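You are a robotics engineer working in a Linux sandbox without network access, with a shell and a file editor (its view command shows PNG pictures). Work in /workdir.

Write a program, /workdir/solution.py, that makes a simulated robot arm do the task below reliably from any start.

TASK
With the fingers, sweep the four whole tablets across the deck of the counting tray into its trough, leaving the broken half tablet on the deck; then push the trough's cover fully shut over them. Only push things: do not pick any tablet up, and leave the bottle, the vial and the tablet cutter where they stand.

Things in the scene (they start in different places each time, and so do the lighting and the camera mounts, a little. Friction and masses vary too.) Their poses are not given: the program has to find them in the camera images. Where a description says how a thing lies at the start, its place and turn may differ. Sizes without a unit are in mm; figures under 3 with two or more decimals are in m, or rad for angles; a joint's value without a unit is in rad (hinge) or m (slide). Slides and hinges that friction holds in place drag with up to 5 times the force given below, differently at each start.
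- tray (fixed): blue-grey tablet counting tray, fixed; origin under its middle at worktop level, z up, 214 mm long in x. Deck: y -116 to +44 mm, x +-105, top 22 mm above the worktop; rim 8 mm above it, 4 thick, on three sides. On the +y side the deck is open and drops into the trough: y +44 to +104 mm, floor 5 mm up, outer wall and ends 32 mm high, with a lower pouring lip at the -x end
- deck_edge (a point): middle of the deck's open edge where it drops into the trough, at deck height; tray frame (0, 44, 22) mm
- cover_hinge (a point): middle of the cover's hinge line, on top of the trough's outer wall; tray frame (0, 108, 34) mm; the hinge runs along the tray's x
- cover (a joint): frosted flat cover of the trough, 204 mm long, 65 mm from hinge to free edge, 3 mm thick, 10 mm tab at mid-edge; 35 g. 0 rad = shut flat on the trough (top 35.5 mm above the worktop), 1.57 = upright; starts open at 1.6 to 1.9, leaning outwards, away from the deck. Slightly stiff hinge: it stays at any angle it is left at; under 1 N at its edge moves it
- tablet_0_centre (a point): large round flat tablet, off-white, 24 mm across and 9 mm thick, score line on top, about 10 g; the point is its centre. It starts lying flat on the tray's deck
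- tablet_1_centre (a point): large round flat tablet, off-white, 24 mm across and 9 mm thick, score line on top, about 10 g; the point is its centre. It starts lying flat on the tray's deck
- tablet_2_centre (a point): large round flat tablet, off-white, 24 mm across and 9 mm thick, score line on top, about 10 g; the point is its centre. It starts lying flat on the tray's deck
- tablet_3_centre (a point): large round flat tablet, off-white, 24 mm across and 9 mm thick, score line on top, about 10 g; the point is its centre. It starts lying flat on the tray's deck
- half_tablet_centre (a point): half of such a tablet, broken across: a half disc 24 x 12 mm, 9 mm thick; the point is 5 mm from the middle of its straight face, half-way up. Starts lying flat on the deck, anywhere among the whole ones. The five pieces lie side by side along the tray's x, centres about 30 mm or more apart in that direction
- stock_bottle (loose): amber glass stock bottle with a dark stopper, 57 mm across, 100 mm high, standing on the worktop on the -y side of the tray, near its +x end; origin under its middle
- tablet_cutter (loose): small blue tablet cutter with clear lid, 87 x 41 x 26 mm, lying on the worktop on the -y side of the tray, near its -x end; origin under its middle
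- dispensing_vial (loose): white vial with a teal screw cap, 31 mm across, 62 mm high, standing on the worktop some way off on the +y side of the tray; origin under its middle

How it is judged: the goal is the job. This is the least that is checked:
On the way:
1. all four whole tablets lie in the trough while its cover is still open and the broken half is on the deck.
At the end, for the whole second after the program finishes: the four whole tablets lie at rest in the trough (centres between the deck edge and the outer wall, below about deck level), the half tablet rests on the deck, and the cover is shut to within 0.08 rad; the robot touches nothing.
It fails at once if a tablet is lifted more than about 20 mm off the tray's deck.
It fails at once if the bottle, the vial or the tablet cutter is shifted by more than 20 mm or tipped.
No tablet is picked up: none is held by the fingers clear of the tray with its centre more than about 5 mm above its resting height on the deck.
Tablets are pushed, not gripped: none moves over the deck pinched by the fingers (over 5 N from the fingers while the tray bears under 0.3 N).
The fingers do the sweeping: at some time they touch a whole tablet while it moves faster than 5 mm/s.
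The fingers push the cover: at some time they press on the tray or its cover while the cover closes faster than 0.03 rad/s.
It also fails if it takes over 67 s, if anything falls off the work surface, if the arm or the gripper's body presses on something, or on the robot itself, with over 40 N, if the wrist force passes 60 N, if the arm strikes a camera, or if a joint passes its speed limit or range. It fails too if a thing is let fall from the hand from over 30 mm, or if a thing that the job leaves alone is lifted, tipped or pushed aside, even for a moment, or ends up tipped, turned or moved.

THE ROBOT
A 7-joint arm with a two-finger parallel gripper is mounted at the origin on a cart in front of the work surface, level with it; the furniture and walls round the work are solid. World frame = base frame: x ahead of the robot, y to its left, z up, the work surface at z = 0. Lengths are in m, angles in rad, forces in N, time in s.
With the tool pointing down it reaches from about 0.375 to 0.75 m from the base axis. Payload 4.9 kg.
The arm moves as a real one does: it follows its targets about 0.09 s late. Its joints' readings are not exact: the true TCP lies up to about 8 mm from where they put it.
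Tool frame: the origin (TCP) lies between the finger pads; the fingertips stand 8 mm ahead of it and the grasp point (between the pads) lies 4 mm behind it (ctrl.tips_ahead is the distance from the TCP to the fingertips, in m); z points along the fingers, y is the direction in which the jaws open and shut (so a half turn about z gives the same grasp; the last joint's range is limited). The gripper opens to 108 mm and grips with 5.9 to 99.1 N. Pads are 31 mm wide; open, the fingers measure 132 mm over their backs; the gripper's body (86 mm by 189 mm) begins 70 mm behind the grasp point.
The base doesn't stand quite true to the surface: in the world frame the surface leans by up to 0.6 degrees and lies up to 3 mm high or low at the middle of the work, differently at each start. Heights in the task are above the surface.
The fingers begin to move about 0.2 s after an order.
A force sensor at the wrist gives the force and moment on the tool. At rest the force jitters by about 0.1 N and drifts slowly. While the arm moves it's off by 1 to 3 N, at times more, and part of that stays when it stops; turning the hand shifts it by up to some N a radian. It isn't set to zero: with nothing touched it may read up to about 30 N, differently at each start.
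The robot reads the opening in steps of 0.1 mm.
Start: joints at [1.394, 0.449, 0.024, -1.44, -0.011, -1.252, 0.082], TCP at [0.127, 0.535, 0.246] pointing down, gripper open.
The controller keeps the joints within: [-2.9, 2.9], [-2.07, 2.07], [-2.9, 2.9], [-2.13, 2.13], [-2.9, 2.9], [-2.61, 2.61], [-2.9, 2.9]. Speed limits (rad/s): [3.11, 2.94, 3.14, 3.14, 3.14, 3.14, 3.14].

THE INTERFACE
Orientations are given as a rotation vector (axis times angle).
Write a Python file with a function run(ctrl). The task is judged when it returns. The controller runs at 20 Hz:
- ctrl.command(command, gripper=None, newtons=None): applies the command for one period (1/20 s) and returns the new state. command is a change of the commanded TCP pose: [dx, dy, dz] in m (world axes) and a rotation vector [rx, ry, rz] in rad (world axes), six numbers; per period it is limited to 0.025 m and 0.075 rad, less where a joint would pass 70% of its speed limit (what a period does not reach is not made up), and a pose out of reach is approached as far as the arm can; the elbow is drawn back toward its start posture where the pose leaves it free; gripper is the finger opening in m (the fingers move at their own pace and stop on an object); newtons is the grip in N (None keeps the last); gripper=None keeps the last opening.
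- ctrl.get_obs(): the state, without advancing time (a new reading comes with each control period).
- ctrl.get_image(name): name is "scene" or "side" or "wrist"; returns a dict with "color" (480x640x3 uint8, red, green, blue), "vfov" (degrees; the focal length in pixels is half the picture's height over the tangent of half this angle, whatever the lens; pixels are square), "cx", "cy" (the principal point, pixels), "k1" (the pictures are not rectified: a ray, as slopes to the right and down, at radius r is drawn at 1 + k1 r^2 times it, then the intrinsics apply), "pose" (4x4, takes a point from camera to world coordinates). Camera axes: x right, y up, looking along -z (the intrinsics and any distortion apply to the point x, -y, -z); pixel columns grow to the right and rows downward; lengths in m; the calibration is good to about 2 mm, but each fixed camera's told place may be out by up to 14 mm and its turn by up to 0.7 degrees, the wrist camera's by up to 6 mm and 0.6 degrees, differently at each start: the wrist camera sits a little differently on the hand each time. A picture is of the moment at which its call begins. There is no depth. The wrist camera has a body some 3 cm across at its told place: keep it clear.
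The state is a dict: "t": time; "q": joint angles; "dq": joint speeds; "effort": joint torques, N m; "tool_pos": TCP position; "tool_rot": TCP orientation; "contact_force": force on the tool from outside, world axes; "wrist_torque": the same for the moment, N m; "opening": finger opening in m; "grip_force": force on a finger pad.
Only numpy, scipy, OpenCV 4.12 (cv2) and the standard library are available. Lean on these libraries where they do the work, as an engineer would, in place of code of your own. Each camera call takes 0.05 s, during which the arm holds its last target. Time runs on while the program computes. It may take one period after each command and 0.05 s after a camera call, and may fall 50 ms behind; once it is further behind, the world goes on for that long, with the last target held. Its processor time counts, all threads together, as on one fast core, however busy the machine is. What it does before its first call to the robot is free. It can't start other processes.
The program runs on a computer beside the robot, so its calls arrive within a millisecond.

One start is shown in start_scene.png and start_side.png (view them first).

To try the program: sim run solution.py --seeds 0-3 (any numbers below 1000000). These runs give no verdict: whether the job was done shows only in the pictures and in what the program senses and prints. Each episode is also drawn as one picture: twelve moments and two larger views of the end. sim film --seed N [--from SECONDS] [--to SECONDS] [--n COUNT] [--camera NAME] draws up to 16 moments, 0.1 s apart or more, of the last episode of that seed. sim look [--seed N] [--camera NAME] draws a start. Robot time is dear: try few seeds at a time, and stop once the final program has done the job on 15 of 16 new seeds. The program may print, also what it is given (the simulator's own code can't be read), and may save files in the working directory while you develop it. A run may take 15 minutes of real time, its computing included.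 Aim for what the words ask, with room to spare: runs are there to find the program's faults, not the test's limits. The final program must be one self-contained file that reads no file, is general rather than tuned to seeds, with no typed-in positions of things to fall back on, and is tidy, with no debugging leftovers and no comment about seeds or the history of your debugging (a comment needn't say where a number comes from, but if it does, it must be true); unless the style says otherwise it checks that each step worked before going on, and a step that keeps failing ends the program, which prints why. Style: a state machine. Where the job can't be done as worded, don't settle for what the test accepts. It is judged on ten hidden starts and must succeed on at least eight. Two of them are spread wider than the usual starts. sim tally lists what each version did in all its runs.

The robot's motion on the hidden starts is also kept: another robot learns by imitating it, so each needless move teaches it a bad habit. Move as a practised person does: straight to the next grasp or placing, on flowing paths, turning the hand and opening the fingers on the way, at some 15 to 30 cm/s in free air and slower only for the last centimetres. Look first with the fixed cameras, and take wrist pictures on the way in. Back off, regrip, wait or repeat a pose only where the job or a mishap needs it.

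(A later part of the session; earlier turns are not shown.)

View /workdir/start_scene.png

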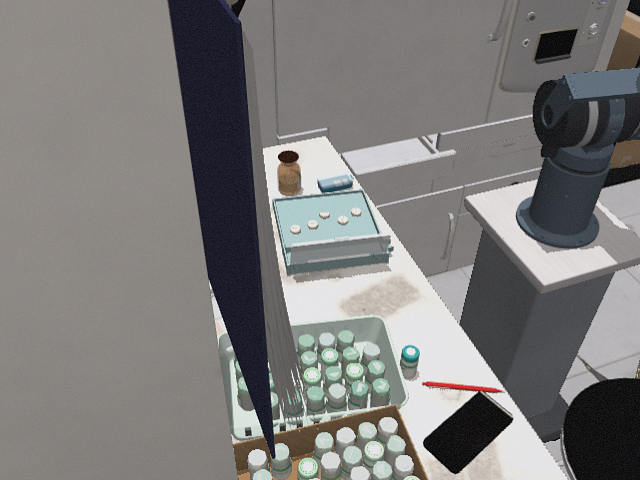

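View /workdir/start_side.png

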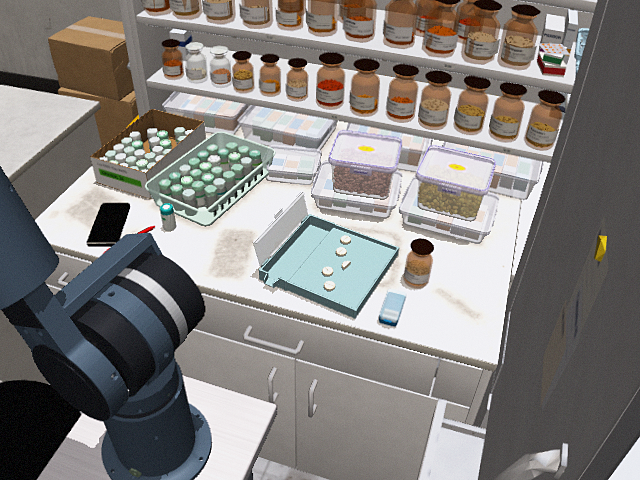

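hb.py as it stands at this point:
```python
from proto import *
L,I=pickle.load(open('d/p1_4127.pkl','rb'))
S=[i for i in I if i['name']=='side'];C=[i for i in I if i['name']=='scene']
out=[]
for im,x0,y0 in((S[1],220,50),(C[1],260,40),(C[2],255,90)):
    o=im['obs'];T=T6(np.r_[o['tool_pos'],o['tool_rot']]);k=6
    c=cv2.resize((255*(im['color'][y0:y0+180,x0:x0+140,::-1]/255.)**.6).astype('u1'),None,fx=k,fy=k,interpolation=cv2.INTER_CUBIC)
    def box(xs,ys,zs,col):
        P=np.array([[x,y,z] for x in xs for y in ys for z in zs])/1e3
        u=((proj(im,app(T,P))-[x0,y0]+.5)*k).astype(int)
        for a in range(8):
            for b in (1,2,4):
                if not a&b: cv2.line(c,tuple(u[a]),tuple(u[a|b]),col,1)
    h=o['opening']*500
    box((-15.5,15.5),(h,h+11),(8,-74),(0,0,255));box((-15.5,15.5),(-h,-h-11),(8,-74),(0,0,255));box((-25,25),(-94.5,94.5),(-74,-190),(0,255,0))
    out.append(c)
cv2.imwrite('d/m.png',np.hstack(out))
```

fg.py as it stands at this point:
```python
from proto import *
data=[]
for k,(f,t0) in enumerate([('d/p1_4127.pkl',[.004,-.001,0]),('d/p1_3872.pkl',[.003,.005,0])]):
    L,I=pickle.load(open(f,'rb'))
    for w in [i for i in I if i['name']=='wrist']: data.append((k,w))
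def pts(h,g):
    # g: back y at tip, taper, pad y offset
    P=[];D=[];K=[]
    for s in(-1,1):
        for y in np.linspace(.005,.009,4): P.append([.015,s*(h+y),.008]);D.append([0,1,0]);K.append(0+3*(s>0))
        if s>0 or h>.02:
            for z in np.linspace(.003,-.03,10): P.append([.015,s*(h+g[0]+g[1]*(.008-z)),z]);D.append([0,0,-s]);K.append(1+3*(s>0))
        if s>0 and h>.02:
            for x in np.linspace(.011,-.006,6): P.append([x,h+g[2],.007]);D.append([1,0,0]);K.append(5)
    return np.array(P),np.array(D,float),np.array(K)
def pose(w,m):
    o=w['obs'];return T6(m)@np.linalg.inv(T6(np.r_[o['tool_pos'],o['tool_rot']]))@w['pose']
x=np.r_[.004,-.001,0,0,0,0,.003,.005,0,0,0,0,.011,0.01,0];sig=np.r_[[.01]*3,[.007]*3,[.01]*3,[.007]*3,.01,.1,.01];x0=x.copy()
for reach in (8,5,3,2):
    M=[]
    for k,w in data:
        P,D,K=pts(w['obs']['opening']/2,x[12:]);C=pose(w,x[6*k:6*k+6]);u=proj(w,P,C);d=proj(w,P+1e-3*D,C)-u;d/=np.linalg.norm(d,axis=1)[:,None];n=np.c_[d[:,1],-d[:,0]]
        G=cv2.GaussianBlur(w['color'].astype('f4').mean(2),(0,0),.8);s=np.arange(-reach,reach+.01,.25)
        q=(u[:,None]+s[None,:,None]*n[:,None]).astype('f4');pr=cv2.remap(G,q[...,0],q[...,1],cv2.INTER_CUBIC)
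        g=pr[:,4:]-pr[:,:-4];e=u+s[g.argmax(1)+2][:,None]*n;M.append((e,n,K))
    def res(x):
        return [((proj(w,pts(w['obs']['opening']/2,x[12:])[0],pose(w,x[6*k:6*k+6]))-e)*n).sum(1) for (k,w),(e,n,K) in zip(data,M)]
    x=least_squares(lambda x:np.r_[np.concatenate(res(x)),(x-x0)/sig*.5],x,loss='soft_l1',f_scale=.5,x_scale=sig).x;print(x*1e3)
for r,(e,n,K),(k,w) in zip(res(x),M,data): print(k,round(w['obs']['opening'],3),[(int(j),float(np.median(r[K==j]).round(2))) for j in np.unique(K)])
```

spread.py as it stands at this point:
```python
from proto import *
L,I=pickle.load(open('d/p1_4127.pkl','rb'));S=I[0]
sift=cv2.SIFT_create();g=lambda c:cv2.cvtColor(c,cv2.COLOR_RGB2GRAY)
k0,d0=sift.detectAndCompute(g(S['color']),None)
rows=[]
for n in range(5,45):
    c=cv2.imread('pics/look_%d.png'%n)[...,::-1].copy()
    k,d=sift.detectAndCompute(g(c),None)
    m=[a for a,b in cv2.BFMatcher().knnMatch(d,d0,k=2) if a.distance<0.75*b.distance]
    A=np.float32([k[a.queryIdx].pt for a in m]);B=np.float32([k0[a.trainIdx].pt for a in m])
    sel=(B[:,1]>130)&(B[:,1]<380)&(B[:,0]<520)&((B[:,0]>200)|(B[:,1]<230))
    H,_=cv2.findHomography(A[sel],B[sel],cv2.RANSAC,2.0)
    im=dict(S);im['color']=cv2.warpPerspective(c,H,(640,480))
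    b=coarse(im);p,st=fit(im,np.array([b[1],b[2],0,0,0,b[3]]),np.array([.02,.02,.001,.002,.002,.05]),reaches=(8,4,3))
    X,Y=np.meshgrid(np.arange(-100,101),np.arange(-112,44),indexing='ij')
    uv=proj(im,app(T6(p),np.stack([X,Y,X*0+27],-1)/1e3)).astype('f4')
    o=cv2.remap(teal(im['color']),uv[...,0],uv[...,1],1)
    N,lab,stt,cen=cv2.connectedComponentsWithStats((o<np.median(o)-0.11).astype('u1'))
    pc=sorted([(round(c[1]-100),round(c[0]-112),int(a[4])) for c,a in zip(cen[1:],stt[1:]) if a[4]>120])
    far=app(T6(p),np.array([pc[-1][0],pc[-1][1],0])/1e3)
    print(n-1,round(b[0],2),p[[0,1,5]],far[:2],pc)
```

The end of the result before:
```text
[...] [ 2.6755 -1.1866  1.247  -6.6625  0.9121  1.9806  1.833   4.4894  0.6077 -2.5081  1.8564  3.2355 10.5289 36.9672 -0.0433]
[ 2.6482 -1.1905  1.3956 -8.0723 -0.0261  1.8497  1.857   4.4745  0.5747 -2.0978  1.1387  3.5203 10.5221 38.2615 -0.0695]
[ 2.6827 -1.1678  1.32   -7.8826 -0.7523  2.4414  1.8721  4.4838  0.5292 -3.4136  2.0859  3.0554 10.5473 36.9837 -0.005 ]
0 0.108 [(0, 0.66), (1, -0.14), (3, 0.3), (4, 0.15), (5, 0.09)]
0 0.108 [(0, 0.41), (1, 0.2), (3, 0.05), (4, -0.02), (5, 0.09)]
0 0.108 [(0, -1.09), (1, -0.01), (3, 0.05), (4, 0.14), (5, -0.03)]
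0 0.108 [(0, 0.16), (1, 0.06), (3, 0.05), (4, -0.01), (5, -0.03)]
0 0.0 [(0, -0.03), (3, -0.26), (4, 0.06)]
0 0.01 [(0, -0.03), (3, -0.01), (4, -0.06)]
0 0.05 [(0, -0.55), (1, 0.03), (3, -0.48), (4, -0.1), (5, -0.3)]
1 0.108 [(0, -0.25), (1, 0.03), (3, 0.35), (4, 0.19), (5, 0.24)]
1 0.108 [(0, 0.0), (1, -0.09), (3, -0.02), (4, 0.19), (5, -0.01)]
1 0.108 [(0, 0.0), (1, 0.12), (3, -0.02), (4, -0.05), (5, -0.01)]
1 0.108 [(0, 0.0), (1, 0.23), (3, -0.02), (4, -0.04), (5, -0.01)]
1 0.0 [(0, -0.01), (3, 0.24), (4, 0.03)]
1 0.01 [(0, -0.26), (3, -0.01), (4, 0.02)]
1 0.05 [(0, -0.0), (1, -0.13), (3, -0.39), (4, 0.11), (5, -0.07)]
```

```bash
cd /workdir; cat > solution.py <<'E'
"""Sweep the whole tablets into the counting tray's trough and shut its cover.

A fixed camera finds the tray roughly. Wrist pictures then fit the tray's outline and
the fingertips together, which takes the camera-mount and joint errors out of the
finger-to-tablet distance. The hand points down with the jaws along the tray's y, so
the broad back of one finger sweeps each tablet and the back of the other shuts the
cover, while the narrow side of the gripper's body faces whatever is behind the tray.

Lengths are in m. Unless a name says otherwise, points are in the tray's frame.
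"""
from collections import deque, namedtuple

import cv2
import numpy as np
from scipy.spatial.transform import Rotation

cv2.setNumThreads(1)

# Tray, cover and tablets
HALF_LENGTH = 0.107
BACK_Y = -0.118
RIM_THICKNESS = 0.004
RIM_Z = 0.029
DECK_Z = 0.022
DECK_EDGE_Y = 0.044
WALL_Y, WALL_Z = 0.105, 0.032
HINGE = np.array([0.108, 0.034])
COVER_HALF_THICKNESS = 0.0015
TABLET_RADIUS = 0.012
TABLET_THICKNESS = 0.009
PIECE_RADIUS = 0.013            # bounds a whole tablet or the half about its centre
TABLET_COUNT = 4

# Hand
FINGER_HALF_WIDTH = 0.015
FINGER_THICKNESS = 0.0105       # at the tip
FINGER_TAPER = 0.037            # gain in thickness per length behind the tip
FINGER_LENGTH = 0.082
CARRIAGE_FRONT = 0.021          # tool x of the edge that hides the bottom of a wrist picture
OPENING = 0.003
FINGER_BACK = OPENING / 2 + FINGER_THICKNESS

# Motion; heights are those of the fingertips
PERIOD = 0.05
SMOOTHING = 5                   # periods over which the path's corners are rounded
FAST, BRISK, SWEEP_SPEED, LANDING_SPEED, CREEP = 0.28, 0.20, 0.12, 0.07, 0.012
TURN_RATE = 0.8
SURVEY_POINT = np.array([-0.036, -0.015, 0.212])
HOVER_Z = DECK_Z + 0.021
SWEEP_Z = DECK_Z + 0.0035
RUN_UP = 0.014
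SWEEP_END_Y = DECK_EDGE_Y + 0.014
COVER_X = -0.050                # beside the tab, toward the robot
COVER_LEVER = 0.050
OVER_COVER_Z = 0.122
BEHIND_COVER_Y = 0.160
BUMP_FORCE = 9.0
COVER_BUMP_FORCE = 18.0
SEATED_FORCE = 4.0
MAX_TRIES = 3
TIME_LIMIT = 60.0

Piece = namedtuple("Piece", "xy area clipped")     # area in whole tablets


class Mishap(Exception):
    """A step did not work; the job goes on from the named state."""

    def __init__(self, why, resume):
        super().__init__(why)
        self.resume = resume


class Bump(Exception):
    """The hand met an unexpected force."""


# ---------------------------------------------------------------- geometry

def rigid(six):
    """4x4 pose from a position and a rotation vector."""
    pose = np.eye(4)
    pose[:3, :3] = cv2.Rodrigues(np.asarray(six[3:], float))[0]
    pose[:3, 3] = six[:3]
    return pose


def apply(pose, points):
    return np.asarray(points) @ pose[:3, :3].T + pose[:3, 3]


def tool_pose(obs):
    return rigid(np.r_[obs["tool_pos"], obs["tool_rot"]])


def segment(start, end, count):
    """Points along a model edge, each with the edge's direction."""
    start, end = np.array(start, float), np.array(end, float)
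    direction = (end - start) / np.linalg.norm(end - start)
    return np.c_[np.linspace(start, end, count), np.tile(direction, (count, 1))]


def tray_outline():
    """The tray's outline as seen from above it, anticlockwise."""
    return np.vstack([
        segment((HALF_LENGTH, -0.110, RIM_Z), (HALF_LENGTH, 0.036, RIM_Z), 24),
        segment((0.060, WALL_Y, WALL_Z), (-0.060, WALL_Y, WALL_Z), 16),
        segment((-HALF_LENGTH, 0.036, RIM_Z), (-HALF_LENGTH, -0.110, RIM_Z), 24),
        segment((-0.098, BACK_Y, RIM_Z), (0.098, BACK_Y, RIM_Z), 28)])


def finger_outline(side, opening, tip):
    """Tip, back and pad edges of one open finger in the tool frame, anticlockwise."""
    pad, front = opening / 2, FINGER_HALF_WIDTH

    def back(behind):
        return front, side * (pad + FINGER_THICKNESS + FINGER_TAPER * behind), tip - behind

    edges = [(back(0.035), back(0.004), 10),
             ((front, side * (pad + 0.009), tip), (front, side * (pad + 0.0045), tip), 8),
             ((0.011, side * pad, tip - 0.001), (-0.006, side * pad, tip - 0.001), 6)]
    return np.vstack([segment(a, b, n) if side > 0 else segment(b, a, n) for a, b, n in edges])


# ---------------------------------------------------------------- vision

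def sample(image, pixels):
    pixels = pixels.astype(np.float32)
    return cv2.remap(image, pixels[..., 0], pixels[..., 1], cv2.INTER_LINEAR,
                     borderMode=cv2.BORDER_REPLICATE)


class View:
    """One picture, its camera model and the arm's state when it was taken."""

    def __init__(self, ctrl, name):
        self.obs = ctrl.get_obs()
        image = ctrl.get_image(name)
        self.pose = np.array(image["pose"])
        self.height, self.width = image["color"].shape[:2]
        self.focal = self.height / 2 / np.tan(np.radians(image["vfov"]) / 2)
        self.centre = np.array([image["cx"], image["cy"]])
        self.k1 = image["k1"]
        red, green, blue = cv2.split(
            cv2.GaussianBlur(image["color"].astype(np.float32), (0, 0), 0.8))
        self.brightness = red + green + blue + 10
        # As a share of the brightness, the tray's tint is the same in light and shadow.
        self.tint = (green + blue - 2 * red) / self.brightness
        self.unhidden = np.zeros((self.height, self.width), np.uint8)
        self.unhidden[3:-3, 3:-3] = 255

    def project(self, camera, points):
        """Pixels of points, given the camera's pose in the same frame as the points."""
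        local = (np.asarray(points) - camera[:3, 3]) @ camera[:3, :3]
        slope = local[..., :2] * [1, -1] / -local[..., 2:]
        radius2 = np.minimum((slope ** 2).sum(-1, keepdims=True), 1.5)
        return self.centre + self.focal * slope * (1 + self.k1 * radius2)

    def project_edges(self, camera, edges):
        """Pixels and outward normals of outline points."""
        pixels = self.project(camera, edges[:, :3])
        along = self.project(camera, edges[:, :3] + 0.001 * edges[:, 3:]) - pixels
        along /= np.linalg.norm(along, axis=1, keepdims=True)
        return pixels, np.c_[-along[:, 1], along[:, 0]]

    def rectify(self, camera, xs, ys, z):
        """Tint and visibility on a level grid, indexed [x, y]."""
        x, y = np.meshgrid(xs, ys, indexing="ij")
        pixels = self.project(camera, np.stack([x, y, np.full_like(x, z)], -1))
        return sample(self.tint, pixels), sample(self.unhidden, pixels) > 250

    def mask_hand(self, camera, tip):
        """Mark what the hand hides, given the camera's pose in the tool frame."""
        root, pad = tip - FINGER_LENGTH, self.obs["opening"] / 2
        row = self.project(camera, (CARRIAGE_FRONT, 0, root))[1]
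        self.unhidden[int(row) - 6:] = 0
        for side in (-1, 1):
            corners = [(x, side * y, z) for x in (-0.017, 0.017)
                       for y in (pad - 0.002, pad + 0.015) for z in (root, tip + 0.001)]
            hull = cv2.convexHull(self.project(camera, corners).astype(np.int32))
            cv2.fillConvexPoly(self.unhidden, hull, 0)


def find_steps(image, pixels, normals, reach, half_width=1.0):
    """Where the image falls most steeply along each normal, and by how much."""
    offsets = np.arange(-reach - 0.5, reach + 1.0, 0.5)
    line = pixels[:, None] + offsets[:, None] * normals[:, None]
    across = half_width * normals[:, None]
    fall = sample(image, line - across) - sample(image, line + across)
    rows, peak = np.arange(len(pixels)), fall[:, 1:-1].argmax(1) + 1
    before, best, after = (fall[rows, peak + i] for i in (-1, 0, 1))
    shift = (after - before) / np.maximum(2 * best - before - after, 1e-6)
    return pixels + (offsets[peak] + 0.25 * np.clip(shift, -1, 1))[:, None] * normals, best


def search_tray(view, camera, xs, ys, yaws, blur):
    """Best (x, y, yaw) of a tray-sized tinted patch on a grid, or None if there is none.

    blur is how far a slanted view smears the tray's outline."""
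    tint, visible = view.rectify(camera, xs, ys, RIM_Z - blur)
    if visible.mean() < 0.1:
        return None
    low = np.percentile(tint[visible], 25)
    patch = np.where(visible, np.clip((tint - low) / 0.15, 0, 1), 0.3).astype(np.float32)
    span = np.arange(-38, 39) * (xs[1] - xs[0])
    dx, dy = np.meshgrid(span, span, indexing="ij")
    best_score, best = 0.3, None
    for yaw in yaws:
        x, y = dx * np.cos(yaw) + dy * np.sin(yaw), dy * np.cos(yaw) - dx * np.sin(yaw)
        outside = np.maximum.reduce([abs(x) - HALF_LENGTH - blur, y - WALL_Y, BACK_Y - y])
        inner, ring = outside < 0, (outside > 0) & (outside < 0.02)
        kernel = (inner / inner.sum() - ring / ring.sum()).astype(np.float32)
        _, score, _, (j, i) = cv2.minMaxLoc(cv2.filter2D(patch, -1, kernel))
        if score > best_score:
            best_score, best = score, (xs[i], ys[j], yaw)
    return best


class Estimate:
    """Iterated Kalman estimate of the tray's pose and the wrist camera's mount error.

    state[:6] is the tray in the frame the joint readings report; state[6:] corrects
    the camera's told pose in the tool frame."""

    SPREAD = np.array([0.02, 0.02, 0.008, 0.007, 0.007, 0.05] + [0.005] * 3 + [0.007] * 3)
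    DRIFT = np.array([0.0006] * 3 + [0.001] * 3 + [0.0] * 6)   # joint error, picture to picture
    EDGE_NOISE = 1.2            # pixels; points on one edge do not err independently

    def __init__(self, x, y, yaw, tip):
        self.state = np.r_[x, y, 0, 0, 0, yaw, np.zeros(6)]
        self.covariance = np.diag(self.SPREAD ** 2)
        self.tip = tip
        self.outline = tray_outline()

    @property
    def tray(self):
        return rigid(self.state[:6])

    def camera_in_tool(self, view, state):
        return rigid(state[6:]) @ np.linalg.solve(tool_pose(view.obs), view.pose)

    def camera_in_tray(self, view, state):
        in_world = tool_pose(view.obs) @ self.camera_in_tool(view, state)
        return np.linalg.solve(rigid(state[:6]), in_world)

    def solve(self, start, covariance, misfit, scale):
        """Robust Gauss-Newton from start; returns state, covariance and pixel misfits."""
        prior, state = np.linalg.inv(covariance), start.copy()
        errors = misfit(state)
        jacobian = np.array([misfit(state + step) - errors for step in 1e-6 * np.eye(12)]).T / 1e-6
        for _ in range(5):
            weights = 1 / (1 + (errors / scale) ** 2) / self.EDGE_NOISE ** 2
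            information = prior + jacobian.T @ (weights[:, None] * jacobian)
            state += np.linalg.solve(
                information, prior @ (self.state - state) - jacobian.T @ (weights * errors))
            errors = misfit(state)
        return state, np.linalg.inv(information), errors

    def fit_fingers(self, view):
        """Calibrate the camera's mount on the open fingers; True if they were found."""
        camera = self.camera_in_tool(view, self.state)
        darkness = -np.log(view.brightness)
        shifts = np.mgrid[-24:25, -24:25].reshape(2, -1).T
        points, found, directions = [], [], []
        for side in (-1, 1):
            edges = finger_outline(side, view.obs["opening"], self.tip)
            pixels, normals = view.project_edges(camera, edges)
            tried = pixels + shifts[:, None]
            contrast = sample(darkness, tried - 2 * normals) - sample(darkness, tried + 2 * normals)
            best = np.clip(contrast, -0.5, 0.5).sum(1).argmax()
            points.append(edges[:, :3])
            found.append(find_steps(-view.brightness, tried[best], normals, 2)[0])
            directions.append(normals)
        points, found, normals = map(np.vstack, (points, found, directions))

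        def misfit(state):
            return ((view.project(self.camera_in_tool(view, state), points) - found) * normals).sum(1)

        state = self.solve(self.state, self.covariance, misfit, 10.0)[0]
        state, covariance, errors = self.solve(state, self.covariance, misfit, 0.8)
        if np.mean(abs(errors) < 1.0) < 0.75 or abs(state[6:9]).max() > 0.012:
            return False
        self.state, self.covariance = state, covariance
        return True

    def recentre(self, view):
        """Move the tray to where a high wrist picture shows it; True if it was found."""
        grid = np.arange(-0.2, 0.2, 0.005)
        view.mask_hand(self.camera_in_tool(view, self.state), self.tip)
        place = search_tray(view, self.camera_in_tray(view, self.state), grid, grid, [0.0], 0.0)
        if place is None:
            return False
        self.state[:2] = apply(self.tray, (place[0], place[1], 0))[:2]
        self.covariance[:6], self.covariance[:, :6] = 0, 0
        self.covariance[:6, :6] = np.diag(self.SPREAD[:6] ** 2)
        return True

    def fit_tray(self, view, reaches):
        """Fit the tray's outline, searching ever fewer pixels; returns the share matched."""
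        view.mask_hand(self.camera_in_tool(view, self.state), self.tip)
        # Unlike the tint, this mixes linearly in a blurred edge, so the edge is not biased.
        ground = np.percentile(view.tint[::6, ::6][view.unhidden[::6, ::6] > 0], 15)
        colour = (view.tint - ground) * view.brightness
        state, prior = self.state, self.covariance + np.diag(self.DRIFT ** 2)
        for reach in reaches:
            pixels, normals = view.project_edges(self.camera_in_tray(view, state), self.outline)
            found, _ = (find_steps(view.tint, pixels, normals, reach, 2.0) if reach > 2
                        else find_steps(colour, pixels, normals, reach))
            inside, outside = found - 3 * normals, found + 3 * normals
            ends = np.stack([inside, outside])
            usable = (sample(view.unhidden, ends) > 250).all(0)
            usable &= np.subtract(*sample(view.tint, ends)) > 0.04
            if usable.sum() < 15:
                return 0.0
            points, found, normals = self.outline[usable, :3], found[usable], normals[usable]

            def misfit(trial):
                return ((view.project(self.camera_in_tray(view, trial), points) - found)
                        * normals).sum(1)

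            state, covariance, errors = self.solve(state, prior, misfit, reach / 2.5)
        matched = abs(errors) < 1.5
        if matched.mean() < 0.7:
            return 0.0
        self.state, self.covariance = state, covariance
        return matched.sum() / len(self.outline)

    def pieces(self, view):
        """The pale pieces in sight: those on the deck, and those in the trough."""
        cell = 0.001
        xs, ys = np.arange(-0.101, 0.1015, cell), np.arange(-0.112, 0.101, cell)
        tint, visible = view.rectify(self.camera_in_tray(view, self.state), xs, ys,
                                     DECK_Z + TABLET_THICKNESS / 2)
        if not visible.any():
            return [], []
        palest, usual = np.percentile(tint[visible], [0.7, 50])
        pale = visible & (tint < usual - max(0.5 * (usual - palest), 0.05))
        pale = cv2.morphologyEx(pale.astype(np.uint8), cv2.MORPH_OPEN, np.ones((4, 4), np.uint8),
                                anchor=(-1, -1))
        hidden = cv2.dilate((~visible).astype(np.uint8), np.ones((3, 3), np.uint8)) > 0
        count, labels, stats, centres = cv2.connectedComponentsWithStats(pale)
        deck, trough = [], []
        for label in range(1, count):
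            area = stats[label, cv2.CC_STAT_AREA] * cell ** 2 / (np.pi * TABLET_RADIUS ** 2)
            if area > 0.2:
                xy = np.array([xs[0], ys[0]]) + centres[label, ::-1] * cell
                piece = Piece(xy, area, hidden[labels == label].any())
                (deck if xy[1] < DECK_EDGE_Y else trough).append(piece)
        return deck, trough


def is_whole(piece):
    return piece.area > 0.8


def count_tablets(trough):
    """Tablets in the trough, where touching ones show as one patch."""
    return sum(max(1, round(piece.area / 0.95)) for piece in trough)


# ---------------------------------------------------------------- motion

class Arm:
    """Steers the downward-pointing hand, as (x, y, z, yaw) of the TCP in the world.

    A reference runs along straight legs; the arm is sent its moving average, so legs
    flow into one another."""

    def __init__(self, ctrl):
        self.ctrl = ctrl
        self.obs = ctrl.get_obs()
        yaw = Rotation.from_rotvec(self.obs["tool_rot"]).as_euler("ZYX")[0]
        self.reference = np.r_[self.obs["tool_pos"], yaw]
        self.sent = self.reference.copy()
        self.recent = deque([self.reference] * SMOOTHING, SMOOTHING)
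        self.opening = None
        self.rest_force = np.array(self.obs["contact_force"])
        self.force_limit = COVER_BUMP_FORCE

    @property
    def force(self):
        return self.obs["contact_force"] - self.rest_force

    def tick(self):
        self.recent.append(self.reference)
        target = np.mean(self.recent, axis=0)
        dx, dy, dz, turn = target - self.sent
        self.obs = self.ctrl.command([dx, dy, dz, 0.0, 0.0, turn], gripper=self.opening)
        self.sent = target
        if np.linalg.norm(self.force) > self.force_limit:
            raise Bump
        self.rest_force += 0.03 * self.force      # follow the sensor's slow drift

    def follow(self, references):
        for self.reference in references:
            self.tick()

    def leg(self, goal, speed):
        """References for a straight move to goal."""
        change = goal - self.reference
        duration = max(np.linalg.norm(change[:3]) / speed, abs(change[3]) / TURN_RATE)
        return np.linspace(self.reference, goal, max(1, round(duration / PERIOD)) + 1)[1:]

    def swing(self, goal):
        """Go round the base to goal, easing off toward the end."""
        ends = np.array([[np.hypot(x, y), np.arctan2(y, x), z, yaw]
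                         for x, y, z, yaw in (self.reference, goal)])
        change = ends[1] - ends[0]
        length = np.linalg.norm([change[0], change[1] * ends[:, 0].mean(), change[2]])
        steps = max(1, round(max(length / FAST, abs(change[3]) / TURN_RATE) / PERIOD))
        pace = np.interp(np.arange(steps + 2)[::-1], [0, 8], [0.6, 1.0])
        radius, bearing, z, yaw = (ends[0] + np.outer(np.cumsum(pace) / pace.sum(), change)).T
        self.follow(np.c_[radius * np.cos(bearing), radius * np.sin(bearing), z, yaw])

    def settle(self, periods=SMOOTHING + 2):
        self.follow([self.reference] * periods)

    def halt(self):
        """Drop the rest of the path, and any pressure on what the hand touches."""
        self.reference = np.r_[self.obs["tool_pos"], self.sent[3]]
        self.recent.extend([self.reference] * SMOOTHING)


# ---------------------------------------------------------------- the job

class Job:
    """The state machine: each state is a method that returns the next one."""

    def __init__(self, ctrl):
        self.ctrl = ctrl
        self.arm = Arm(ctrl)
        self.estimate = None
        self.calibrated = False
        self.wholes, self.half = [], None
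        self.last_lane = None

    def run(self):
        state, mishaps = self.find_tray, {}
        while state is not None:
            if self.ctrl.get_obs()["t"] > TIME_LIMIT:
                return self.give_up("out of time")
            try:
                state = self.attempt(state)
            except Mishap as mishap:
                name = state.__name__
                mishaps[name] = mishaps.get(name, 0) + 1
                if mishaps[name] >= MAX_TRIES:
                    return self.give_up(f"{name} keeps failing: {mishap}")
                print(f"{name}: {mishap}; trying again")
                state = mishap.resume
        print("Done: four tablets in the trough, the half on the deck, the cover shut.")

    def attempt(self, state):
        try:
            return state()
        except Bump:
            height = self.tips()[2]
            self.arm.halt()
            self.lift(height + 0.02)
            raise Mishap(f"the hand met something {1000 * height:.0f} mm above the worktop",
                         self.survey) from None

    def give_up(self, why):
        if self.estimate is not None:
            self.lift(OVER_COVER_Z)
        self.arm.settle()
        print("Stopped:", why)

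    # Moves of the point midway between the fingertips, in the tray's frame

    def goal(self, point):
        tcp = apply(self.estimate.tray, point) + [0, 0, self.ctrl.tips_ahead]
        return np.r_[tcp, self.estimate.state[5]]

    def tips(self):
        world = self.arm.obs["tool_pos"] - np.array([0, 0, self.ctrl.tips_ahead])
        return apply(np.linalg.inv(self.estimate.tray), world)

    def leg(self, point, speed):
        return self.arm.leg(self.goal(point), speed)

    def move(self, point, speed):
        self.arm.follow(self.leg(point, speed))

    def lift(self, height):
        """Rise straight up to at least height, whatever the force."""
        self.arm.force_limit = np.inf
        rise = max(0.0, height - self.tips()[2])
        self.arm.follow(self.arm.leg(self.arm.reference + [0, 0, rise, 0], BRISK))
        self.arm.force_limit = COVER_BUMP_FORCE

    def look(self):
        """Refine the tray's pose from a wrist picture; returns the pieces in sight."""
        view = View(self.ctrl, "wrist")
        self.estimate.fit_tray(view, (7, 2))
        return self.estimate.pieces(view)

    # States

    def find_tray(self):
        """Find the tray within the arm's reach with a fixed camera."""
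        xs, ys = np.arange(0.25, 0.85, 0.005), np.arange(-0.5, 0.4, 0.005)
        for name in ("side", "scene"):
            view = View(self.ctrl, name)
            place = search_tray(view, view.pose, xs, ys, np.arange(-0.6, 0.61, 0.05), 0.013)
            if place is not None:
                self.estimate = Estimate(*place, self.ctrl.tips_ahead)
                return self.survey
        raise Mishap("the fixed cameras do not show the tray", self.find_tray)

    def survey(self):
        """Pass high over the tray; locate it, the fingers and all five pieces."""
        if self.tips()[2] < OVER_COVER_Z:
            self.lift(OVER_COVER_Z)
        self.arm.swing(self.goal(SURVEY_POINT))
        view = View(self.ctrl, "wrist")
        self.calibrated = self.calibrated or self.estimate.fit_fingers(view)
        if not self.calibrated:
            raise Mishap("the fingers are not clear in the wrist picture", self.survey)
        if not self.estimate.recentre(view) or self.estimate.fit_tray(view, (12, 5, 2)) < 0.6:
            raise Mishap("the tray's outline is not clear in the wrist picture", self.survey)
        deck, trough = self.estimate.pieces(view)
        self.wholes = [piece.xy for piece in deck if is_whole(piece)]
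        halves = [piece.xy for piece in deck if not is_whole(piece)]
        if len(halves) != 1 or len(self.wholes) + count_tablets(trough) != TABLET_COUNT:
            raise Mishap(f"{len(self.wholes)} whole and {len(halves)} half tablets seen on the "
                         f"deck, {count_tablets(trough)} in the trough", self.survey)
        self.half, self.last_lane = halves[0], None
        self.arm.opening = OPENING
        return self.sweep if self.wholes else self.close_cover

    def lane(self, index):
        """Where the fingers land behind a tablet, and the room beside their lane."""
        x, y = self.wholes[index]
        start = max(y - TABLET_RADIUS - RUN_UP - FINGER_BACK,
                    BACK_Y + RIM_THICKNESS + FINGER_BACK + 0.004)
        offsets = np.linspace(-0.005, 0.005, 21)
        room = HALF_LENGTH - RIM_THICKNESS - FINGER_HALF_WIDTH - abs(x + offsets)
        for other in self.wholes[:index] + self.wholes[index + 1:] + [self.half]:
            if other[1] > start - FINGER_BACK - PIECE_RADIUS - 0.01:
                gap = abs(x + offsets - other[0]) - FINGER_HALF_WIDTH - PIECE_RADIUS
                room = np.minimum(room, gap)
        best = np.argmax(np.minimum(room, 0.009) - 0.1 * abs(offsets))
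        return x + offsets[best], start, room[best]

    def next_tablet(self):
        """Work toward the robot, leaving a tight lane until its neighbour has gone."""
        self.wholes.sort(key=lambda xy: -xy[0])
        rooms = [self.lane(index)[2] for index in range(len(self.wholes))]
        if max(rooms) < -0.001:
            raise Mishap("no tablet has a clear lane to the trough", self.survey)
        return int(np.argmax(np.minimum(rooms, 0.004)))

    def check_deck(self, lane_x):
        """On the way down: refresh the pieces, and check the previous sweep."""
        deck, trough = self.look()
        known = self.wholes + [self.half]
        for piece in deck:
            nearest = min(known, key=lambda xy: np.linalg.norm(xy - piece.xy))
            if np.linalg.norm(nearest - piece.xy) > PIECE_RADIUS:
                raise Mishap("a piece lies on the deck where none should", self.survey)
            if not piece.clipped:
                nearest[:] = piece.xy
        if self.last_lane is not None and 0 < self.last_lane - lane_x < 0.09 and not trough:
            raise Mishap("the swept tablet is not in the trough", self.survey)

    def sweep(self):
        """Land behind one whole tablet and push it over the deck's edge."""
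        index = self.next_tablet()
        x, y, _ = self.lane(index)
        if self.last_lane is None:
            self.arm.follow(self.leg((x, y, HOVER_Z + 0.015), FAST * 0.85))
            self.check_deck(x)
            x, y, _ = self.lane(index)
            self.move((x, y, HOVER_Z), SWEEP_SPEED)
        else:
            self.move((self.last_lane, SWEEP_END_Y - FINGER_BACK - 0.008, HOVER_Z), BRISK * 0.7)
            self.move((x, y, HOVER_Z), BRISK)
        self.arm.force_limit = BUMP_FORCE
        landing = self.leg((x, y, SWEEP_Z), LANDING_SPEED)
        self.arm.follow(landing[:2])
        self.check_deck(x)
        if self.arm.obs["opening"] > OPENING + 0.01:
            raise Mishap("the fingers have not closed", self.survey)
        x, y, _ = self.lane(index)
        self.move((x, y, SWEEP_Z), LANDING_SPEED)
        if self.wholes[index][1] - TABLET_RADIUS - FINGER_BACK - y < RUN_UP - 0.002:
            self.arm.settle(SMOOTHING - 1)      # no room to round the corner
        self.move((x, SWEEP_END_Y - FINGER_BACK, SWEEP_Z), SWEEP_SPEED)
        self.arm.settle(2)
        del self.wholes[index]
        self.last_lane = x
        return self.sweep if self.wholes else self.check_trough

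    def check_trough(self):
        """While rising toward the cover, count the tablets in the trough."""
        self.arm.force_limit = COVER_BUMP_FORCE
        self.move((self.last_lane, SWEEP_END_Y - FINGER_BACK, HOVER_Z), BRISK)
        self.move((COVER_X, DECK_EDGE_Y + 0.016, OVER_COVER_Z - 0.004), BRISK)
        self.move((COVER_X, DECK_EDGE_Y + 0.036, OVER_COVER_Z), BRISK)
        deck, trough = self.look()
        if count_tablets(trough) != TABLET_COUNT or len(deck) != 1 or is_whole(deck[0]):
            raise Mishap(f"{count_tablets(trough)} tablets seen in the trough, "
                         f"{len(deck)} pieces on the deck", self.survey)
        return self.close_cover

    def on_cover(self, angle):
        """Where the fingers are when their rear edge bears on the cover at this angle."""
        along = np.array([-np.cos(angle), np.sin(angle)])
        outward = np.array([np.sin(angle), np.cos(angle)])
        y, z = HINGE + COVER_LEVER * along + COVER_HALF_THICKNESS * outward
        return np.array([COVER_X, y + FINGER_BACK, z])

    def close_cover(self):
        """Reach over the cover, draw it round its hinge and press it home."""
        upright = self.on_cover(np.pi / 2)
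        self.move((COVER_X, BEHIND_COVER_Y, OVER_COVER_Z), BRISK)
        self.move((COVER_X, BEHIND_COVER_Y, upright[2] - 0.002), BRISK * 0.75)
        self.move(upright, SWEEP_SPEED)
        for angle in np.linspace(np.pi / 2, 0.2, 13)[1:]:
            self.move(self.on_cover(angle), SWEEP_SPEED)
        self.move(self.on_cover(0.05), 0.04)
        drag = []
        for reference in self.leg(self.on_cover(-0.07), CREEP):
            self.arm.follow([reference])
            drag.append(self.arm.obs["contact_force"][2])
            if len(drag) > 3 and drag[-1] > np.median(drag[:3]) + SEATED_FORCE:
                break
        else:
            raise Mishap("the fingers did not feel the cover seat", self.survey)
        gap = self.tips()[2] - self.on_cover(0.0)[2]
        self.arm.halt()
        if gap > 0.003:
            raise Mishap(f"the cover stops {1000 * gap:.0f} mm short of shut", self.survey)
        return self.withdraw

    def withdraw(self):
        self.lift(HINGE[1] + 0.05)
        self.arm.settle()
        return None


def run(ctrl):
    Job(ctrl).run()
E
cat > harness.py <<'E'

import pickle, time
class Rec:
    def __init__(s,c): s.c=c; s.tips_ahead=c.tips_ahead; s.L=[]; s.I=[]; s.job=None; s.tag=''
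    def get_obs(s): return s.c.get_obs()
    def command(s,*a,**k):
        o=s.c.command(*a,**k); j=s.job
        s.L.append((o,j.arm.sent+np.array(a[0])[[0,1,2,5]],None if j.estimate is None else j.estimate.state.copy(),s.tag)); return o
    def get_image(s,n):
        o=s.c.get_obs(); im=s.c.get_image(n); j=s.job
        s.I.append(dict(im,name=n,obs=o,tag=s.tag,state=None if j.estimate is None else (j.estimate.state.copy(),j.estimate.covariance.copy()))); return im
class Dev(Job):
    def attempt(s,state):
        s.ctrl.tag=state.__name__
        return super().attempt(state)
    def look(s):
        r=super().look(); print('  look t=%.2f'%s.ctrl.get_obs()['t'],(s.tips()*1e3).round(),(s.estimate.state*1e3).round(1),[[(*(p.xy*1e3).round(1).tolist(),round(float(p.area),2),int(p.clipped)) for p in g] for g in r]); return r
#EXTRA
def run(ctrl):
    np.set_printoptions(precision=1,suppress=True,linewidth=250)
    r=Rec(ctrl); j=r.job=Dev(r)
    try: j.run()
    finally:
        name='/workdir/d/r_%d.pkl'%int(abs(r.I[0]['pose'][0,3])*1e6); print(name)
        pickle.dump((r.L,r.I),open(name,'wb'))
E
cat > off.py <<'E'
import solution as S, pickle, numpy as np, time, cv2
np.set_printoptions(precision=1,suppress=True,linewidth=200)
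class Fake:
    def __init__(s,im): s.im=im
    def get_obs(s): return s.im['obs']
    def get_image(s,n): return s.im
def view(im): return S.View(Fake(im),'')
if __name__=='__main__':
  for f in ['d/p1_4127.pkl','d/p1_3872.pkl']:
    L,I=pickle.load(open(f,'rb'));W=[i for i in I if i['name']=='wrist']
    t=time.time();v=view(I[0]);p=S.search_tray(v,v.pose,np.arange(0.25, 0.85, 0.005), np.arange(-0.5, 0.4, 0.005),np.arange(-0.6, 0.61, 0.05), 0.013);print(p,time.time()-t)
    e=S.Estimate(*p,0.008)
    for w in W[:4]:
        e=S.Estimate(*p,0.008);t=time.time();v=view(w);print(e.fit_fingers(v),e.state*1e3,time.time()-t)
    print(e.recentre(v),e.state*1e3,time.time()-t);print(e.fit_tray(v,(12,5,2)),e.state*1e3,time.time()-t);print([[(q.xy*1e3,round(q.area,2),q.clipped) for q in g] for g in e.pieces(v)],time.time()-t)
    for w in W[4:]:
        t=time.time();v=view(w);print(e.fit_tray(v,(7,2)),e.state*1e3);print([[(q.xy*1e3,round(q.area,2),q.clipped) for q in g] for g in e.pieces(v)],time.time()-t)
E
python3 off.py
```

```text
(np.float64(0.5200000000000002), np.float64(-0.03499999999999959), np.float64(-0.19999999999999962)) 0.04279923439025879
True [ 520.   -35.     0.     0.     0.  -200.     2.7   -0.9    1.9   -2.5    2.4    5.5] 0.008816957473754883
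True [ 520.   -35.     0.     0.     0.  -200.     2.8   -1.     1.6   -4.5    1.4    6.3] 0.008452892303466797
True [ 520.   -35.     0.     0.     0.  -200.     2.7   -1.2    1.3   -4.1    0.4    2.9] 0.007714271545410156
True [ 520.   -35.     0.     0.     0.  -200.     2.7   -1.1    1.5   -4.     0.7    3.9] 0.0070879459381103516
True [ 535.7  -33.1    0.     0.     0.  -200.     2.7   -1.1    1.5   -4.     0.7    3.9] 0.009241104125976562
0.7282608695652174 [ 533.3  -40.2    7.6    0.3   -2.4 -205.2    2.7   -1.     1.5   -2.5    0.6    4.4] 0.014516592025756836
[[(array([-68.1,   8.1]), np.float64(0.96), np.False_), (array([-34.2,   9.5]), np.float64(0.51), np.False_), (array([  3.5, -41. ]), np.float64(1.02), np.False_), (array([ 39. , -12.3]), np.float64(0.99), np.False_), (array([ 69.7, -35.8]), np.float64(1.02), np.False_)], []] 0.01909947395324707
0.6630434782608695 [ 533.8  -40.3    6.7   -0.6   -4.8 -204.5    2.7   -1.1    1.5   -3.2    1.2    4.1]
[[(array([-68. ,   8.5]), np.float64(0.99), np.False_), (array([-34. ,   9.9]), np.float64(0.49), np.False_), (array([  3.8, -40.7]), np.float64(0.99), np.False_), (array([ 39.3, -12. ]), np.float64(0.99), np.False_), (array([ 69.7, -35.4]), np.float64(1.04), np.False_)], []] 0.00867319107055664
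0.3804347826086957 [ 534.2  -40.3    5.8   -0.9   -4.9 -202.8    2.7   -1.1    1.5   -4.5    1.3    3.7]
[[(array([-67.9,   9. ]), np.float64(0.98), np.False_), (array([-33.9,  10.3]), np.float64(0.5), np.False_), (array([  2.9, -34. ]), np.float64(0.33), np.True_), (array([ 39.2, -11.7]), np.float64(1.03), np.False_), (array([ 69.8, -35.1]), np.float64(1.07), np.False_)], []] 0.008570671081542969
0.6086956521739131 [ 534.   -40.2    6.3   -1.2   -6.3 -203.1    2.7   -1.1    1.5   -4.8    1.3    3.6]
[[(array([-68. ,   8.5]), np.float64(0.99), np.False_), (array([-34. ,   9.9]), np.float64(0.49), np.False_), (array([  3.7, -40.8]), np.float64(1.01), np.False_), (array([ 39.3, -12.2]), np.float64(0.99), np.False_), (array([ 69.7, -34.9]), np.float64(0.97), np.True_)], []] 0.008913755416870117
(np.float64(0.5150000000000002), np.float64(-0.14499999999999968), np.float64(-0.19999999999999962)) 0.03977847099304199
True [ 515.  -145.     0.     0.     0.  -200.     1.8    4.6    1.1   -3.1   -0.1    1.8] 0.008304595947265625
True [ 515.  -145.     0.     0.     0.  -200.     1.8    4.6    1.    -2.4    0.9    3.2] 0.007949590682983398
True [ 515.  -145.     0.     0.     0.  -200.     1.8    4.5    0.7   -2.8    0.4    3. ] 0.008173942565917969
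True [ 515.  -145.     0.     0.     0.  -200.     1.7    4.6    1.2   -4.3   -1.4    3.1] 0.007853984832763672
True [ 523.9 -126.4    0.     0.     0.  -200.     1.7    4.6    1.2   -4.3   -1.4    3.1] 0.009935140609741211
0.0 [ 523.9 -126.4    0.     0.     0.  -200.     1.7    4.6    1.2   -4.3   -1.4    3.1] 0.012598514556884766
[[(array([-37.8, -20. ]), np.float64(1.08), np.False_), (array([  1.2, -24.9]), np.float64(1.04), np.True_)], [(array([ 0.2, 95.7]), np.float64(5.22), np.False_)]] 0.01625990867614746
0.22826086956521738 [ 521.9 -123.2    4.4    0.7   -0.2 -204.     1.7    4.6    1.2   -4.2   -1.9    3.1]
[[(array([-72.2, -34.4]), np.float64(0.31), np.True_), (array([-35.3, -19.7]), np.float64(0.99), np.True_)], [(array([-0.2, 95.1]), np.float64(5.65), np.False_)]] 0.01096653938293457
0.0 [ 521.9 -123.2    4.4    0.7   -0.2 -204.     1.7    4.6    1.2   -4.2   -1.9    3.1]
[[], [(array([ 0.3, 94.9]), np.float64(5.82), np.False_)]] 0.0077517032623291016
0.20652173913043478 [ 522.  -123.4    4.9    1.    -0.2 -203.3    1.7    4.7    1.2   -4.2   -2.1    3.2]
[[(array([-72.6, -34.2]), np.float64(0.29), np.True_), (array([  1.2, -18.4]), np.float64(0.38), np.True_)], [(array([ 0.5, 95.1]), np.float64(5.63), np.False_)]] 0.010957002639770508
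```

```bash
cd /workdir; python3 - <<'E'
s=open('solution.py').read()
s=s.replace("""        pale = cv2.morphologyEx(pale.astype(np.uint8), cv2.MORPH_OPEN, np.ones((4, 4), np.uint8),
                                anchor=(-1, -1))
        hidden = cv2.dilate((~visible).astype(np.uint8), np.ones((3, 3), np.uint8)) > 0
""","""        speck = np.ones((3, 3), np.uint8)
        pale = cv2.morphologyEx(pale.astype(np.uint8), cv2.MORPH_OPEN, speck)
        hidden = cv2.dilate((~visible).astype(np.uint8), speck) > 0
""")
s=s.replace("""    low = np.percentile(tint[visible], 25)
    patch = np.where(visible, np.clip((tint - low) / 0.15, 0, 1), 0.3).astype(np.float32)
""","""    low, high = np.percentile(tint[visible], [30, 94])
    patch = np.clip((tint - low) / max(high - low, 0.06), 0, 1) ** 2
    patch = np.where(visible, patch, 0.3).astype(np.float32)
""")
open('solution.py','w').write(s)
E
cat > t_side.py <<'E'
from off import *
L,I=pickle.load(open('d/p1_4127.pkl','rb'));out=[]
for n in range(5,45):
    im=dict(I[0]);im['color']=cv2.imread('pics/look_%d.png'%n)[...,::-1].copy();v=view(im)
    p=S.search_tray(v,v.pose,np.arange(0.25, 0.85, 0.005), np.arange(-0.5, 0.4, 0.005),np.arange(-0.6, 0.61, 0.05), 0.013)
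    c=im['color'][...,::-1].copy()
    if p:
        for u in v.project(v.pose,S.apply(S.rigid([p[0],p[1],0,0,0,p[2]]),S.tray_outline()[:,:3])): cv2.circle(c,tuple(u.round().astype(int)),1,(0,0,255),-1)
    out.append(c[170:350,190:450])
cv2.imwrite('d/m.png',np.vstack([np.hstack(out[i:i+8]) for i in range(0,40,8)]))
E
python3 t_side.py
cat > extra_touch.py <<'E'
    def touch(s,label,floor,thr=2.5,speed=0.006):
        s.arm.settle(8); f0=s.arm.obs['contact_force'].copy(); r0=s.arm.reference.copy(); p=s.tips(); lim=s.arm.force_limit; s.arm.force_limit=30; log=[]
        for ref in s.arm.leg(r0-[0,0,p[2]-floor,0],speed):
            s.arm.follow([ref]); f=s.arm.obs['contact_force']-f0; log.append((round(float(s.tips()[2]*1e3),2),round(float(f[2]),1)))
            if f[2]>thr: break
        print('TOUCH',label,(p*1e3).round(),log[-5:] if label!='housing' else log[::4]+log[-4:])
        s.arm.halt(); s.arm.follow(s.arm.leg(r0,0.05)); s.arm.settle(6); s.arm.force_limit=lim
    def move(s,point,speed):
        super().move(point,speed)
        if point[2]==SWEEP_Z and speed==LANDING_SPEED and len(s.wholes) in (4,1): s.touch('land',DECK_Z-0.004)
        if point[2]==SWEEP_Z and speed==SWEEP_SPEED and len(s.wholes) in (4,1): s.touch('end',DECK_Z-0.004)
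        if HOUSING and point[2]==SWEEP_Z and speed==SWEEP_SPEED and len(s.wholes)==4:
            m=super().move; m((point[0],0.058,0.05),.1); m((0,0.058,0.05),.1); m((0,0.058,0.034),.05); s.touch('housing',0.0085,2.0,0.01); m((0,0.058,0.05),.1); m((point[0],0.058,0.05),.1)
HOUSING=True
E
mk(){ python3 - "$1" <<'E'
import sys
x=open(sys.argv[1]).read() if sys.argv[1] else ''
open('dev.py','w').write(open('solution.py').read()+open('harness.py').read().replace('#EXTRA',x))
E
}; declare -f mk > mk.sh; mk extra_touch.py; sim run dev.py --seeds 1
```

View /workdir/d/m.png

```text
seed 1: ran (30.35 s)
  peaks (forces smoothed over 0.04 s; joint_speed as a share of its limit): {'wrist_N': 5.52, 'joint_speed': 0.17}
  printed:
      look t=4.15 [ 45. -65.  94.] [ 520.  -142.     4.8   -5.4    9.4 -206.9    2.     4.7   -0.    -1.1    8.8    3.9] [[(9.0, -8.3, 0.34, 1), (69.0, -40.0, 0.97, 0)], []]
      look t=4.45 [ 68. -78.  55.] [ 522.8 -142.6    4.2   -4.8   10.1 -207.1    2.     4.7   -0.2   -0.3   12.5    4.2] [[(66.3, -40.0, 1.0, 0)], []]
    TOUCH land [ 71. -78.  25.] [(20.89, 0.1), (20.58, 0.2), (20.28, 0.2), (19.96, -0.0), (19.68, 0.1)]
    TOUCH end [71. 46. 26.] [(20.36, 0.3), (20.05, 0.2), (19.76, 0.2), (19.46, 0.2), (19.12, 0.2)]
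    TOUCH housing [-0. 58. 34.] [(33.91, 0.1), (33.76, 0.0), (32.27, 0.3), (29.82, -0.2), (27.75, 0.3), (25.75, 0.4), (23.74, 0.6), (21.74, 0.2), (19.75, 0.1), (17.74, 0.3), (15.76, 0.2), (13.77, -0.1), (11.78, -0.0), (12.26, -0.3), (11.78, -0.0), (11.27, -0.1), (10.76, 0.0)]
      look t=16.55 [ 47. -55.  44.] [ 520.  -141.9    3.5   -3.2   11.6 -206.5    2.     4.7   -0.1   -1.4   10.6    3.1] [[(38.2, -30.2, 0.53, 1)], [(70.8, 56.7, 0.89, 0)]]
      look t=18.55 [ 10. -31.  44.] [ 519.2 -141.6    3.4   -3.9   10.2 -206.     2.     4.7   -0.    -1.5   10.2    2.8] [[(2.4, -5.9, 0.72, 1)], [(36.9, 55.6, 0.63, 0), (69.6, 57.6, 0.82, 0)]]
      look t=20.30 [-28. -27.  44.] [ 518.9 -141.4    3.5   -4.4    8.1 -206.1    2.     4.7   -0.    -1.4    9.6    2.7] [[(-35.8, -1.2, 0.74, 1)], [(2.6, 55.5, 0.61, 0), (35.2, 55.6, 0.61, 0), (68.2, 57.9, 0.8, 0)]]
    TOUCH land [-36. -41.  25.] [(20.93, 0.2), (20.61, 0.2), (20.3, -0.1), (20.01, -0.0), (19.69, -0.1)]
    TOUCH end [-36.  46.  26.] [(26.18, -0.3), (26.16, -0.3), (26.05, 0.4), (25.89, 1.8), (25.72, 4.0)]
      look t=24.95 [-47.  57. 102.] [ 519.3 -141.1    3.7   -6.2    6.7 -207.     2.     4.7   -0.    -0.6    9.1    3.2] [[(-73.3, -20.9, 0.62, 0)], [(-35.8, 58.2, 0.46, 1), (2.0, 58.5, 0.48, 0), (34.8, 58.6, 0.47, 0), (68.1, 61.0, 0.62, 0)]]
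    close_cover: the fingers did not feel the cover seat; trying again
    survey: 0 whole and 0 half tablets seen on the deck, 29 in the trough; trying again
    survey: 0 whole and 0 half tablets seen on the deck, 28 in the trough; trying again
    Stopped: survey keeps failing: 0 whole and 0 half tablets seen on the deck, 28 in the trough
    /workdir/d/r_387238.pkl
seed 1 drawn, picture: /workdir/pics/film_7_1.png
1 run
```

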